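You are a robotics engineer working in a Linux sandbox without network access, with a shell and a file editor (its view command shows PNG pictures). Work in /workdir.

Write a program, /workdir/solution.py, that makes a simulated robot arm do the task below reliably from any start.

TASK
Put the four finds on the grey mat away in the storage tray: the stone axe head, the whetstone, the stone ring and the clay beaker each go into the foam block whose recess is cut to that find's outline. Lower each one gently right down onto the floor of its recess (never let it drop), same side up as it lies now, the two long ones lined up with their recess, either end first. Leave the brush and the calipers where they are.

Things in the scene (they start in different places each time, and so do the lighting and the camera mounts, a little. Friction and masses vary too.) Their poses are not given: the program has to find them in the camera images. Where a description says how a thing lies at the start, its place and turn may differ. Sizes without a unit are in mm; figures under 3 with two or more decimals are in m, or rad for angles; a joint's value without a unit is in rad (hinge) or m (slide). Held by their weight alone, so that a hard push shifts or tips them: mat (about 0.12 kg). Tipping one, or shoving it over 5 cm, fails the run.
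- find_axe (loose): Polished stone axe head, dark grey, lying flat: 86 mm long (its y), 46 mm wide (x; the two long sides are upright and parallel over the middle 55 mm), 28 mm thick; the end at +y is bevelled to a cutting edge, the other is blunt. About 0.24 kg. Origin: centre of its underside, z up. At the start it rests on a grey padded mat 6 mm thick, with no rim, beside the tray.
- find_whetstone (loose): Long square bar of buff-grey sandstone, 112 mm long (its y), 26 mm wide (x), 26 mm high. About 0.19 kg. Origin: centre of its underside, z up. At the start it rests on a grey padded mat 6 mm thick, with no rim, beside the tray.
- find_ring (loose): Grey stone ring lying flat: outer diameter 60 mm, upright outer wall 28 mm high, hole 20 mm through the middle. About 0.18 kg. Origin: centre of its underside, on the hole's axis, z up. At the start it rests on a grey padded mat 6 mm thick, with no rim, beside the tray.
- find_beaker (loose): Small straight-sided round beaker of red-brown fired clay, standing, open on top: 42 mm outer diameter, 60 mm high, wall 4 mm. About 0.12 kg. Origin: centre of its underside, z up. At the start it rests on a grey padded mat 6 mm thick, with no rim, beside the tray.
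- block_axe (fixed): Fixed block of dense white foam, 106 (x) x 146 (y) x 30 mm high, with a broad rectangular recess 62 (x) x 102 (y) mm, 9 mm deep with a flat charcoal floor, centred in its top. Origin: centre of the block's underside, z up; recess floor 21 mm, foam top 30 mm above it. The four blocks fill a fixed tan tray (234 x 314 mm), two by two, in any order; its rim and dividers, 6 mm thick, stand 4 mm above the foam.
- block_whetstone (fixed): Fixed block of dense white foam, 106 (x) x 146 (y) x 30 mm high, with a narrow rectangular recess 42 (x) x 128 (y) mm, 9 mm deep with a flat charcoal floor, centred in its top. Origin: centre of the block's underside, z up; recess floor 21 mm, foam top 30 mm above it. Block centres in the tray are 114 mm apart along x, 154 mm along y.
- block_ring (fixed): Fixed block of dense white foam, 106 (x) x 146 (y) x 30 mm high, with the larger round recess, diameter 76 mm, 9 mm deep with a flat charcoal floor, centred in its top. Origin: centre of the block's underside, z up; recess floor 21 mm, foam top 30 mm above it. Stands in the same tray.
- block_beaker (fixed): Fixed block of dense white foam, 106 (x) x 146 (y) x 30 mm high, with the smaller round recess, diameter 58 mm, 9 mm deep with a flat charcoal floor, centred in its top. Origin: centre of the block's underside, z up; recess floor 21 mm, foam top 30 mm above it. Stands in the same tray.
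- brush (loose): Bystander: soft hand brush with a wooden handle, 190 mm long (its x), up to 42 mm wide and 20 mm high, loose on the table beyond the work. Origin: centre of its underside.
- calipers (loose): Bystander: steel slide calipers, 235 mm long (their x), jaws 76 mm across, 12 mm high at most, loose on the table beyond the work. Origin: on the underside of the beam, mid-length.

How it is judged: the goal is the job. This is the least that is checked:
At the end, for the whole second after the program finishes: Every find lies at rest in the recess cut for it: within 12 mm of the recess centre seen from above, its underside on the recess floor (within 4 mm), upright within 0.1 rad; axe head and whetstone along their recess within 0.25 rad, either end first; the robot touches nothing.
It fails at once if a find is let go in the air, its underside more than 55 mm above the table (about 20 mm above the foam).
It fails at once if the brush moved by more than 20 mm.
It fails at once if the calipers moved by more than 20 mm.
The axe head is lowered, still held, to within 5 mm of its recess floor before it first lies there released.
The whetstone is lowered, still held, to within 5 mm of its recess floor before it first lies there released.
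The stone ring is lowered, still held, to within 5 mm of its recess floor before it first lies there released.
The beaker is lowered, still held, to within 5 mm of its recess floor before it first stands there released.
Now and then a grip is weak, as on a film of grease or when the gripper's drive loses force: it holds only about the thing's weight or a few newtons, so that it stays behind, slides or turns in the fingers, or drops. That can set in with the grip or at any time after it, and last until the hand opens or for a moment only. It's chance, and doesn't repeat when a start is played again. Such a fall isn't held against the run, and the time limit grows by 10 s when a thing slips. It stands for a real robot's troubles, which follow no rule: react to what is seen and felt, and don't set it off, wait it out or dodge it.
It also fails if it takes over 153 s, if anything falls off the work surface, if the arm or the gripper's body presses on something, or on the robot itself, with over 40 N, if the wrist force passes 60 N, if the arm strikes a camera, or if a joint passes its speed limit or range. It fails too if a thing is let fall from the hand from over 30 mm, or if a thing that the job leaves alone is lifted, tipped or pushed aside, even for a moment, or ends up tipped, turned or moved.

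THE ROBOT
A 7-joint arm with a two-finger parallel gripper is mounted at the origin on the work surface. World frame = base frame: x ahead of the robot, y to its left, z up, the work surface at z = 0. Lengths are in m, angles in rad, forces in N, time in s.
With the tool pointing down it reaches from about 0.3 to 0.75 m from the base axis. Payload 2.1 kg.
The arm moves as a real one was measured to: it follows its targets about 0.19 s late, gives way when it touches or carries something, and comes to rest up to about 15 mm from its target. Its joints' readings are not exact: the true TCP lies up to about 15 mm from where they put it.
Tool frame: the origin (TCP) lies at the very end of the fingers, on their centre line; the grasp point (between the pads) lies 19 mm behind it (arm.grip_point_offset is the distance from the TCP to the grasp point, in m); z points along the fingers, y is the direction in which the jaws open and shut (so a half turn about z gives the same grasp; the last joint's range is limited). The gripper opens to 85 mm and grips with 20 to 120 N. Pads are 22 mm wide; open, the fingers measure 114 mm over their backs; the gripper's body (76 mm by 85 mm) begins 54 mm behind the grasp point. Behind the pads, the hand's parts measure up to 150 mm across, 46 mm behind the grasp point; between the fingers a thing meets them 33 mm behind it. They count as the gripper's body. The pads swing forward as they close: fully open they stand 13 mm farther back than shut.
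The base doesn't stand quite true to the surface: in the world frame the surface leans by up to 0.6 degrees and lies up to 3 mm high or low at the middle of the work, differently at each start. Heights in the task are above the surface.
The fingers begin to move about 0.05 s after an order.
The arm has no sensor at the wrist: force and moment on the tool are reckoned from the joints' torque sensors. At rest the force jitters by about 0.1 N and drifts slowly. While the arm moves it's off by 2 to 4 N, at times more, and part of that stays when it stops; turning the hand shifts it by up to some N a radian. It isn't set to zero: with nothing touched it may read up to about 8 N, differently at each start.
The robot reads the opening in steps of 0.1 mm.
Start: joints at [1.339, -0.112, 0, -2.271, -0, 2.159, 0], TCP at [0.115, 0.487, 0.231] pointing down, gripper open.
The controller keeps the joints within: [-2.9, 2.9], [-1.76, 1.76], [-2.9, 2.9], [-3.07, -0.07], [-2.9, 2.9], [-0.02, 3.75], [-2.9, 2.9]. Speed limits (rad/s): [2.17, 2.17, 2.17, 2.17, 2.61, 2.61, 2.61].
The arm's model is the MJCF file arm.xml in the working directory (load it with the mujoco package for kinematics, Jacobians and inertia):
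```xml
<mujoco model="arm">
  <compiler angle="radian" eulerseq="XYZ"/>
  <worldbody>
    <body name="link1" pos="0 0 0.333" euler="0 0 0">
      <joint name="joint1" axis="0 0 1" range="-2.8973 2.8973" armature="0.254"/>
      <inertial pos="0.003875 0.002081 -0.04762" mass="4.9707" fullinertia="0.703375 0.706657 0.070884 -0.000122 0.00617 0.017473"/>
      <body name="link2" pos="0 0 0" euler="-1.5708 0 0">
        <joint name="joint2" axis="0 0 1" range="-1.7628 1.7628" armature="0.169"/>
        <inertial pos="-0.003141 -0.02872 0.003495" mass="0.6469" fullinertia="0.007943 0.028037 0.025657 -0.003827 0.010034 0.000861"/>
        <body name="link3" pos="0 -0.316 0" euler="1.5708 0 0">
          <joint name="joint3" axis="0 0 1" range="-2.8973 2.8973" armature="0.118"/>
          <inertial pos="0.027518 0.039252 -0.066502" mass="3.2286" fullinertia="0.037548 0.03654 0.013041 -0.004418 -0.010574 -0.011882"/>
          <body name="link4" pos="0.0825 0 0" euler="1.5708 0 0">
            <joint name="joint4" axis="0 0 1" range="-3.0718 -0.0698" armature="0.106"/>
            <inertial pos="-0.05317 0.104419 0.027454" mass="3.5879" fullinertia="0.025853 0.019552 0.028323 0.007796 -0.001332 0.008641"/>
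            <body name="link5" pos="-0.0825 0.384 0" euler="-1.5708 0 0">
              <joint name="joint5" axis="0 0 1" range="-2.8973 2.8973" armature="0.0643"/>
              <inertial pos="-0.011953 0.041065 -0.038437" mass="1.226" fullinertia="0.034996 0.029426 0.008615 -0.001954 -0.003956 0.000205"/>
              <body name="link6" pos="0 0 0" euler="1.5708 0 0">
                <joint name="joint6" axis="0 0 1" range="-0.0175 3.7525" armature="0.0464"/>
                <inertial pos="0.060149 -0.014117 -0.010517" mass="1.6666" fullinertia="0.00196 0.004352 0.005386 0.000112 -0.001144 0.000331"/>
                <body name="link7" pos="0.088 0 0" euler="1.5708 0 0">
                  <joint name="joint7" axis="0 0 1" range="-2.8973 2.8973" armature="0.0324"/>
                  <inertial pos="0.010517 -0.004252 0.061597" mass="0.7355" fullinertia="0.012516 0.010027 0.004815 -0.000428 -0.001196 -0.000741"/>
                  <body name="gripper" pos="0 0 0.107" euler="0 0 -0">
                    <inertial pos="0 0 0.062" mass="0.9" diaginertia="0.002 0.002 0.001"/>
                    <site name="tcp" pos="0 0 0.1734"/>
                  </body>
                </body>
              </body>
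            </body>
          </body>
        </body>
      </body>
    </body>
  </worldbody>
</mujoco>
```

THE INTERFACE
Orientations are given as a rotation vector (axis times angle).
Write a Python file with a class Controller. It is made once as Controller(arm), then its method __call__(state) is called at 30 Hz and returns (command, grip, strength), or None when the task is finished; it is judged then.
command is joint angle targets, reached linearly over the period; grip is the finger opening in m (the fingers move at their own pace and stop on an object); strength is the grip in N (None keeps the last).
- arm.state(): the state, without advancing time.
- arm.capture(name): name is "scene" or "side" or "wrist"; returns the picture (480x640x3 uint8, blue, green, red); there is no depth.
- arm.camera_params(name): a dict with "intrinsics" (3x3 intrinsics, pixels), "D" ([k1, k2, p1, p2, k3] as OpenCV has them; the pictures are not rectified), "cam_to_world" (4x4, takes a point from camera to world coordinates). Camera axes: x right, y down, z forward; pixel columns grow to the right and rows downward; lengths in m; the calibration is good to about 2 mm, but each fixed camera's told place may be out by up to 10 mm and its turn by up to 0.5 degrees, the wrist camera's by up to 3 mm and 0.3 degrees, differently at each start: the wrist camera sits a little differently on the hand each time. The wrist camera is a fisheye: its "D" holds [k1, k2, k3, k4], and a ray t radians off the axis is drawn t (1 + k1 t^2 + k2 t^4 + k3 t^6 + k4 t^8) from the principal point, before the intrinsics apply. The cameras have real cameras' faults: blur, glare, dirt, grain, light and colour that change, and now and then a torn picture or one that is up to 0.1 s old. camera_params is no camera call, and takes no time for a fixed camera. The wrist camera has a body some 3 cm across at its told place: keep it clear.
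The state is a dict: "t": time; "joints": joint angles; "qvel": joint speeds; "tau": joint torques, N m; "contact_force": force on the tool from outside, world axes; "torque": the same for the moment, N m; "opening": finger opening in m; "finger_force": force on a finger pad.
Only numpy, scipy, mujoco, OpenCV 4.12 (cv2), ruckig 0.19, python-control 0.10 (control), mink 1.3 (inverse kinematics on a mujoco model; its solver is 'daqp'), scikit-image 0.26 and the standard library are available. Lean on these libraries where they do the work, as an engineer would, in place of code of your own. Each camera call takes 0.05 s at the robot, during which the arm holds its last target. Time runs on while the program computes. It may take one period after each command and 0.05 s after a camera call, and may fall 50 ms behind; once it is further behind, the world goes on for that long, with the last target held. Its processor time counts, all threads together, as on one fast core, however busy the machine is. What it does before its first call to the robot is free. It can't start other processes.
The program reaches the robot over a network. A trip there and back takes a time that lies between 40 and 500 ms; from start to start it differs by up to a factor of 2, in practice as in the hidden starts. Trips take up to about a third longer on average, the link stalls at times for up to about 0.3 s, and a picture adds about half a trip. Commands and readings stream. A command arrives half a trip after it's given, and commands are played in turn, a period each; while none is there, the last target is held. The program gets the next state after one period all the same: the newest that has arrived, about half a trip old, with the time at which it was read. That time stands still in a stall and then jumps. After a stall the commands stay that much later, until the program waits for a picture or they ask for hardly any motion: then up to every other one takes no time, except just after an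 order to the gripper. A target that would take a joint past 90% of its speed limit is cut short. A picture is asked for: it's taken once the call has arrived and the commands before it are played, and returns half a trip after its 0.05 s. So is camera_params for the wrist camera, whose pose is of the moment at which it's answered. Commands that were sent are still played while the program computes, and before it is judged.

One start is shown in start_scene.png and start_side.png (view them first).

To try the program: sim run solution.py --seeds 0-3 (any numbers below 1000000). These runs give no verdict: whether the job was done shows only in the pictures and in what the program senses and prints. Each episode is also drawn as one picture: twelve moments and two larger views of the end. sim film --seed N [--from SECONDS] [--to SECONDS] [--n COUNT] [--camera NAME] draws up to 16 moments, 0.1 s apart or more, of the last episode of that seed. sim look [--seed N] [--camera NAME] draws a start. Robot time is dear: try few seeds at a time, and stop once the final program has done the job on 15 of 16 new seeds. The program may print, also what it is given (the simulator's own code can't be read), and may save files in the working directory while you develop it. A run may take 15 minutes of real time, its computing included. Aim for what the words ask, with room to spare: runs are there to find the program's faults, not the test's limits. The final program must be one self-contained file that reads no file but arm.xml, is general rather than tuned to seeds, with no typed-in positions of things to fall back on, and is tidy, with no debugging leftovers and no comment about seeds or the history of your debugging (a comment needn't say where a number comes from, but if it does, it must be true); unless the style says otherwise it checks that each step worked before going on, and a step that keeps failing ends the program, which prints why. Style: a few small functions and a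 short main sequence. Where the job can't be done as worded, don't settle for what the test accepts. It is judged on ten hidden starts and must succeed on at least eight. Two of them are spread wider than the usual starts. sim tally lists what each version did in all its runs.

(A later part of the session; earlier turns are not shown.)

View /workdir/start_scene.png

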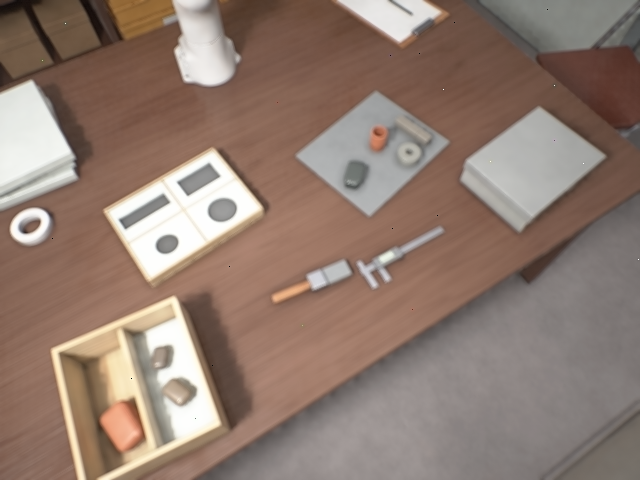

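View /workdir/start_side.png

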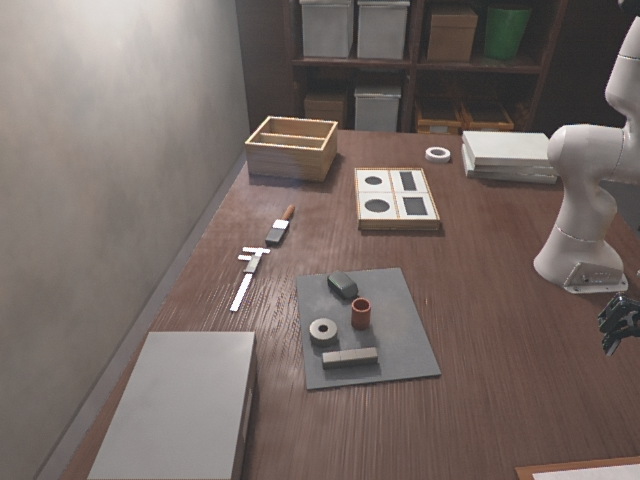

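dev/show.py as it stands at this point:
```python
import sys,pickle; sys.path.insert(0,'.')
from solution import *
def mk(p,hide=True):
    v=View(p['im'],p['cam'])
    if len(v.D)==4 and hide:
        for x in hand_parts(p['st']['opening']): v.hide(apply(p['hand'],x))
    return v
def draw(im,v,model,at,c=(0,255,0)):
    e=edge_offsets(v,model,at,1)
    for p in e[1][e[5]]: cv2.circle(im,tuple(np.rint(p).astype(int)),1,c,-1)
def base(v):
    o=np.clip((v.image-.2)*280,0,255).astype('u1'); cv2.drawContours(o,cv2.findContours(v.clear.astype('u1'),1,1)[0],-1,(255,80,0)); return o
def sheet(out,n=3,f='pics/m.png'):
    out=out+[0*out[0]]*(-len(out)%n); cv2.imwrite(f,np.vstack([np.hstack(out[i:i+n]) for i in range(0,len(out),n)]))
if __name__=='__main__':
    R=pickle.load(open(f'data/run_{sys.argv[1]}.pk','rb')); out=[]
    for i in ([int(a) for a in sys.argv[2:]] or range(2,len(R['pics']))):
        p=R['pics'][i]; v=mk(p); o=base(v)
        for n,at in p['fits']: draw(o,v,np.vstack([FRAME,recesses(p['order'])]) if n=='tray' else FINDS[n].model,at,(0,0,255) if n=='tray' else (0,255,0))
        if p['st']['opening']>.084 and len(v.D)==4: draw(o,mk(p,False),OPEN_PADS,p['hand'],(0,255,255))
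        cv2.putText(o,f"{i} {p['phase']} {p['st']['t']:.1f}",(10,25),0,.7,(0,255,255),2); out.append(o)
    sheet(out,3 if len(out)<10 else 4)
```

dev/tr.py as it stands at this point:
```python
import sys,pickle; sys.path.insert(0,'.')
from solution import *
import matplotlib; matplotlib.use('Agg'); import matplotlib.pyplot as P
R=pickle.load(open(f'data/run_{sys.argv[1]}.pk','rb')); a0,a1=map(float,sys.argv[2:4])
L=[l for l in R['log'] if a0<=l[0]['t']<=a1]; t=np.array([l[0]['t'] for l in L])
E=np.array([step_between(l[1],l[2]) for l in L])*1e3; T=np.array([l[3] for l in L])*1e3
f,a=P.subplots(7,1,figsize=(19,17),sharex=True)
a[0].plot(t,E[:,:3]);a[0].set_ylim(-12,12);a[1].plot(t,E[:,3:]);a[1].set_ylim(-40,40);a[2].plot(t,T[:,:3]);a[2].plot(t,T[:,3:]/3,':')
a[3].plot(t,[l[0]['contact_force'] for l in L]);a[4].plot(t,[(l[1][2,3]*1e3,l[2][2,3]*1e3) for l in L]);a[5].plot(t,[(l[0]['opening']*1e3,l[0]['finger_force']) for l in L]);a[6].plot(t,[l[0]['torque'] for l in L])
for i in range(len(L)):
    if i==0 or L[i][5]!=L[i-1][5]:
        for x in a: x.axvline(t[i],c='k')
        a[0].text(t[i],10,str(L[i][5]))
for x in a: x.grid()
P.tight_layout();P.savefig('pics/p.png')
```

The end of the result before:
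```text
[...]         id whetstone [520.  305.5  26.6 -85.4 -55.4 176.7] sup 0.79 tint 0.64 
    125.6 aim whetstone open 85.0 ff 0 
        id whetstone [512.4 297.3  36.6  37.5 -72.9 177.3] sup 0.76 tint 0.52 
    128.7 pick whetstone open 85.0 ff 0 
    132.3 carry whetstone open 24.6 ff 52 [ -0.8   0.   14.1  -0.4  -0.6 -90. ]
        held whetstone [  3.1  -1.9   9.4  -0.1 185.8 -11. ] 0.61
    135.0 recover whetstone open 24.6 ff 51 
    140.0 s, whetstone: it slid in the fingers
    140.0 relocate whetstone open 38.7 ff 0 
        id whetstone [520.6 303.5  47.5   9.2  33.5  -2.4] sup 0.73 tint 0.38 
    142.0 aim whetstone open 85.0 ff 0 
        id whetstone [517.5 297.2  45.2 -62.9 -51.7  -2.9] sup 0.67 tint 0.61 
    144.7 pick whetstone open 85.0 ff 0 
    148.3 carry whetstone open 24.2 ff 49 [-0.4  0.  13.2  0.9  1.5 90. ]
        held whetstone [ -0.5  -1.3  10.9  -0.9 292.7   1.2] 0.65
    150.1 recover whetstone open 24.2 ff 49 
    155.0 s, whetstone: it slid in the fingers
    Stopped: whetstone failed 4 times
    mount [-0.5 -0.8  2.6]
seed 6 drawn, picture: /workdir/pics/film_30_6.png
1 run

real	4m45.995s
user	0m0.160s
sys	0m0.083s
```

```bash
cd /workdir; cat > dev/crop.py <<'E'
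import sys; sys.path.insert(0,'dev')
from show import *
def crop(p,n,at,txt='',S=330):
    v=mk(p); px=v.project(body(n,at)); c=(px.min(0)+px.max(0))/2; w=np.ptp(px,axis=0).max()*1.35; k=S/w
    A=np.array([[k,0,S/2-k*c[0]],[0,k,S/2-k*c[1]]]); o=cv2.warpAffine(np.clip((v.image-.2)*280,0,255).astype('u1'),A,(S,S))
    e=edge_offsets(v,FINDS[n].model,at,1)
    for q in e[1][e[5]]: cv2.circle(o,tuple(np.rint(q*k+A[:,2]).astype(int)),1,(0,255,0),-1)
    cv2.putText(o,txt,(4,16),0,.5,(0,0,0),3);cv2.putText(o,txt,(4,16),0,.5,(0,255,255),1); return o
if __name__=='__main__':
    out=[]
    for s in sys.argv[3:]:
        for i,p in enumerate(pickle.load(open(f'data/run_{s}.pk','rb'))['pics']):
            for n,at in p['fits']:
                if n!='tray' and p['phase'][0] in sys.argv[1] and n[0] in sys.argv[2]: out.append(crop(p,n,at,f"s{s} #{i} {p['phase'][0]}"))
    sheet(out[:42],6)
E
python dev/crop.py carry,place brwa 1 5 6; cp pics/m.png pics/m2.png;  python dev/crop.py survey,aim,verify,relocate wa 1 5 6
```

View /workdir/pics/m2.png

View /workdir/pics/m.png

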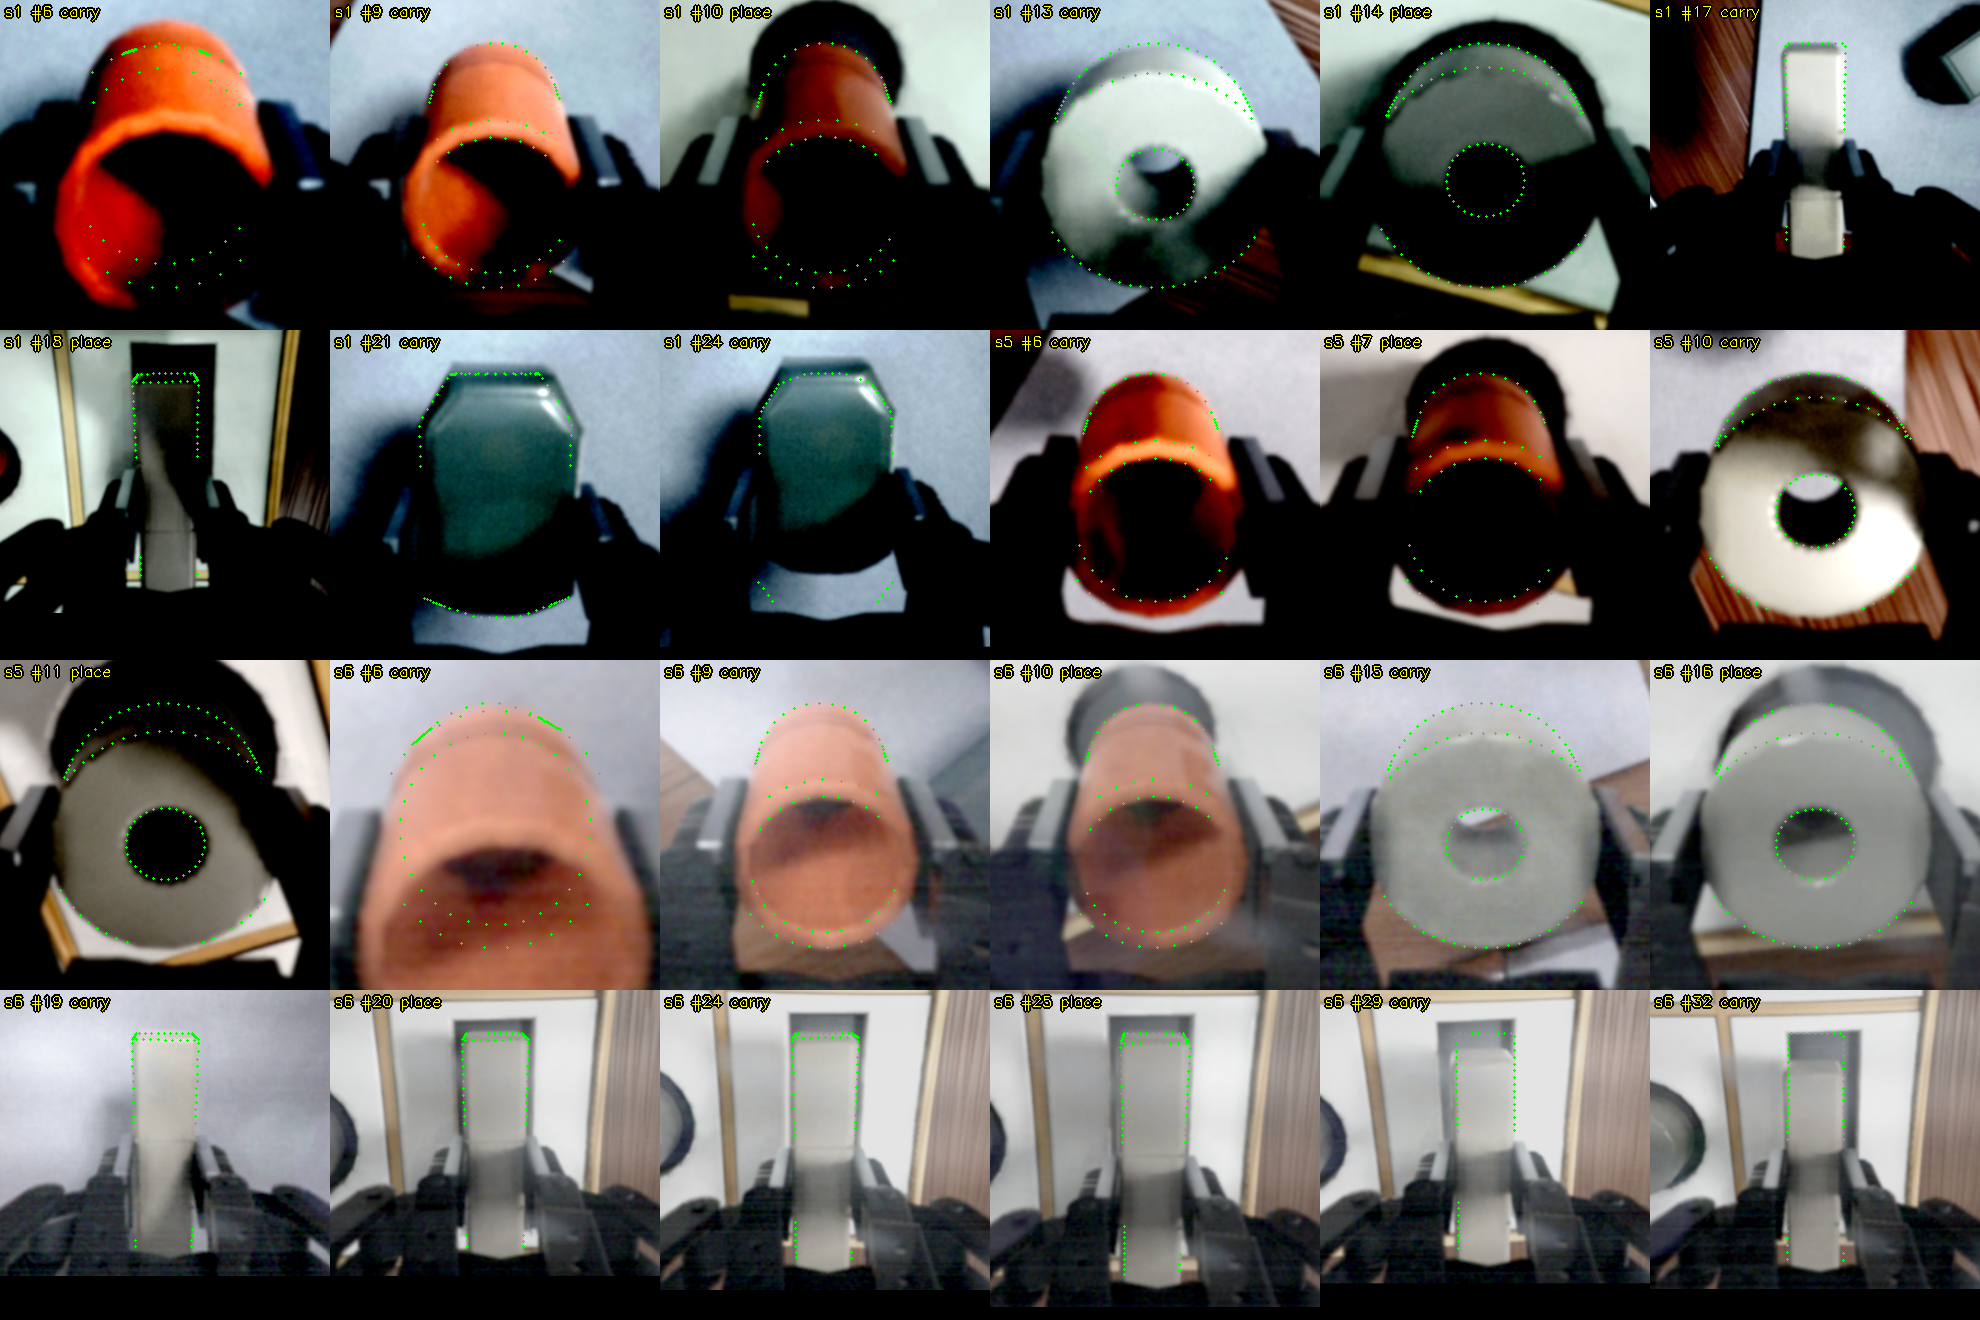

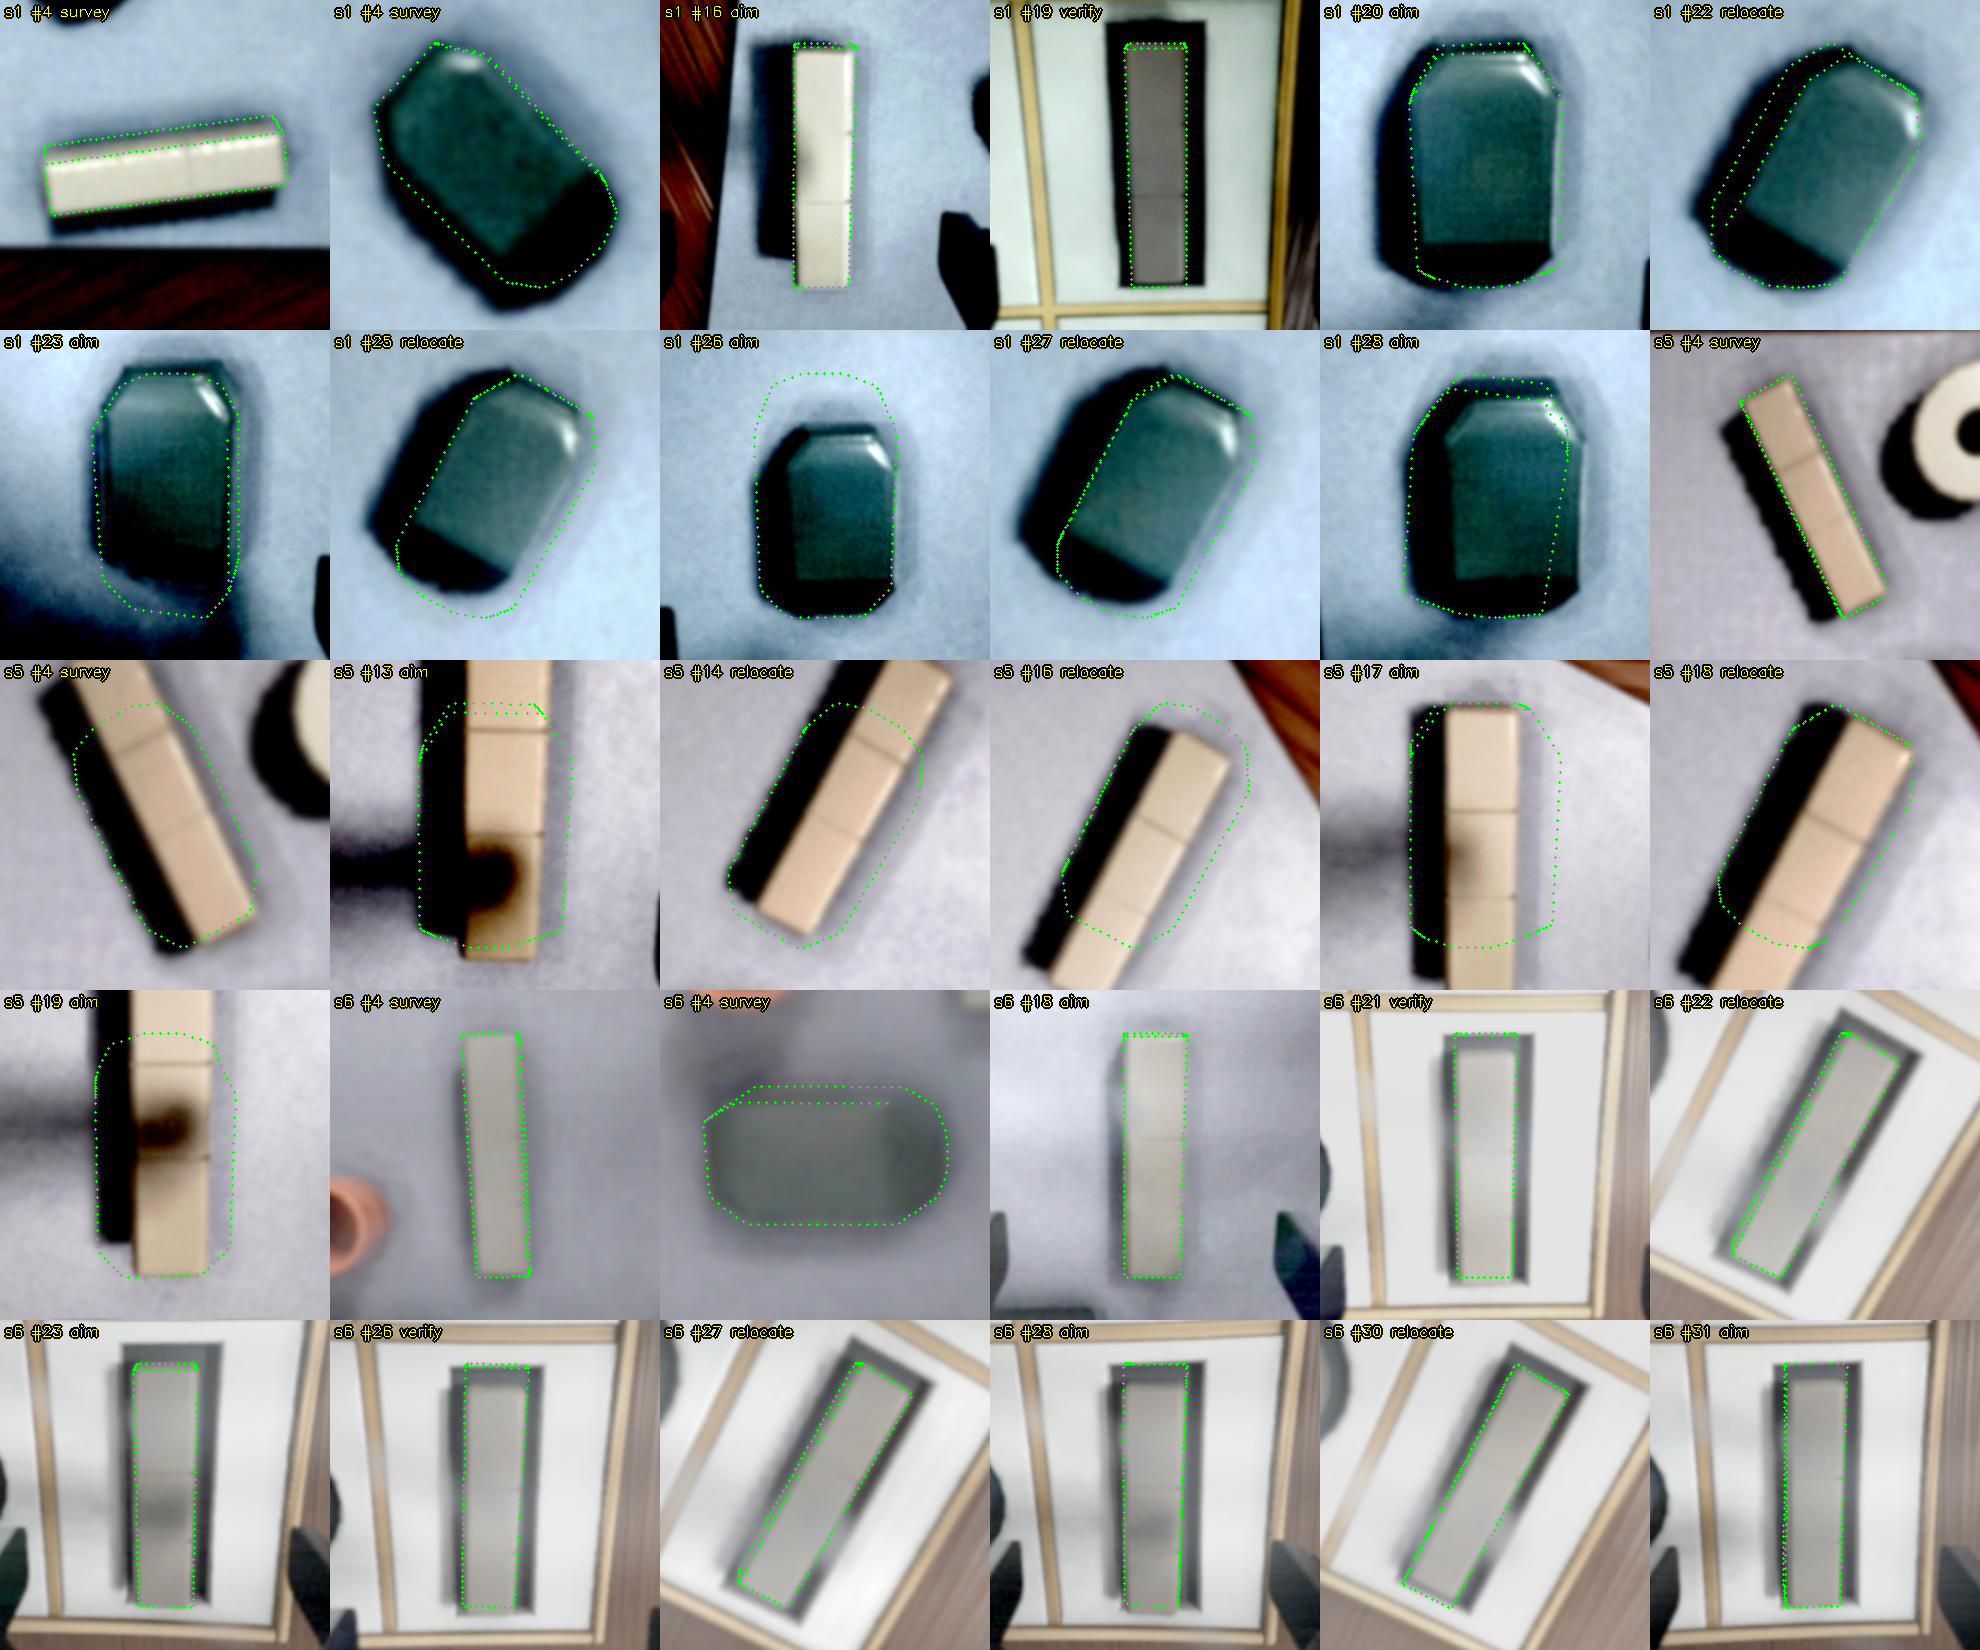

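```bash
cd /workdir; cat > dev/t4.py <<'E'
import sys; sys.path.insert(0,'dev')
from show import *
out=[]
for s,i in [(5,4),(1,4),(6,4),(6,20),(6,21),(5,11)]:
    p=pickle.load(open(f'data/run_{s}.pk','rb'))['pics'][i]; v=mk(p); o=base(v); print(v.noise)
    for n,at in p['fits']: draw(o,v,np.vstack([FRAME,recesses(p['order'])]) if n=='tray' else FINDS[n].model,at,(0,0,255) if n=='tray' else (0,255,0))
    out.append(o)
sheet(out)
for l in pickle.load(open('data/run_6.pk','rb'))['log']:
    if 53.1<l[0]['t']<54.5: print('%.2f %.1f %.1f z %.1f fz %.1f'%(l[0]['t'],l[0]['opening']*1e3,l[0]['finger_force'],l[1][2,3]*1e3,l[0]['contact_force'][2]),end=' | ')
E
python dev/t4.py; python dev/tr.py 1 45 91
```

View /workdir/pics/m.png

View /workdir/pics/p.png

```text
0.006502806
0.005
0.009687899
0.005518872
0.005441312
0.005
53.12 68.5 0.0 z 21.8 fz 0.8 | 53.16 66.5 0.0 z 21.8 fz 0.7 | 53.19 64.5 0.0 z 21.8 fz 0.8 | 53.23 62.5 0.0 z 21.8 fz 0.6 | 53.26 60.5 0.0 z 21.8 fz 0.8 | 53.29 58.5 4.9 z 21.8 fz 5.2 | 53.33 57.2 54.3 z 22.3 fz 0.7 | 53.36 57.2 53.4 z 22.6 fz 0.2 | 53.39 57.2 53.4 z 22.4 fz 0.1 | 53.42 57.2 53.7 z 22.3 fz 1.4 | 53.46 57.2 53.7 z 22.3 fz 2.3 | 53.49 57.2 53.8 z 22.3 fz 1.7 | 53.52 57.2 53.9 z 22.3 fz 2.1 | 53.56 57.8 26.7 z 22.3 fz 1.4 | 53.59 58.1 15.6 z 22.3 fz 2.2 | 53.62 58.1 14.0 z 22.2 fz 2.4 | 53.66 58.1 13.3 z 22.2 fz 2.2 | 53.69 58.1 13.2 z 22.2 fz 2.2 | 53.73 58.1 13.1 z 22.2 fz 2.1 | 53.76 58.1 13.1 z 22.2 fz 2.3 | 53.79 58.1 13.1 z 22.2 fz 2.1 | 53.83 58.1 13.1 z 22.2 fz 2.1 | 53.85 58.1 13.1 z 22.2 fz 2.0 | 53.89 58.1 13.1 z 22.2 fz 2.1 | 53.92 58.1 13.1 z 22.3 fz 1.8 | 53.96 58.1 13.0 z 22.3 fz 1.5 | 53.99 58.1 13.0 z 22.3 fz 1.4 | 54.02 58.1 13.0 z 22.3 fz 0.8 | 54.06 58.1 12.9 z 22.5 fz 0.4 | 54.09 58.1 12.7 z 22.9 fz 0.6 | 54.12 58.1 12.5 z 23.4 fz 0.3 | 54.16 58.1 12.1 z 24.3 fz -0.2 | 54.19 58.1 11.7 z 25.4 fz -0.8 | 54.23 58.1 11.1 z 26.8 fz -1.5 | 54.26 58.1 10.3 z 28.5 fz -2.4 | 54.29 58.1 9.2 z 30.6 fz -1.4 | 54.33 58.1 7.9 z 32.9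 fz -2.4 | 54.36 58.0 10.0 z 35.6 fz -3.4 | 54.39 57.4 11.8 z 38.6 fz -2.6 | 54.42 52.8 0.0 z 41.7 fz -1.0 | 54.46 47.8 0.0 z 45.2 fz -0.3 | 54.49 46.2 0.0 z 48.8 fz -1.2 |
```

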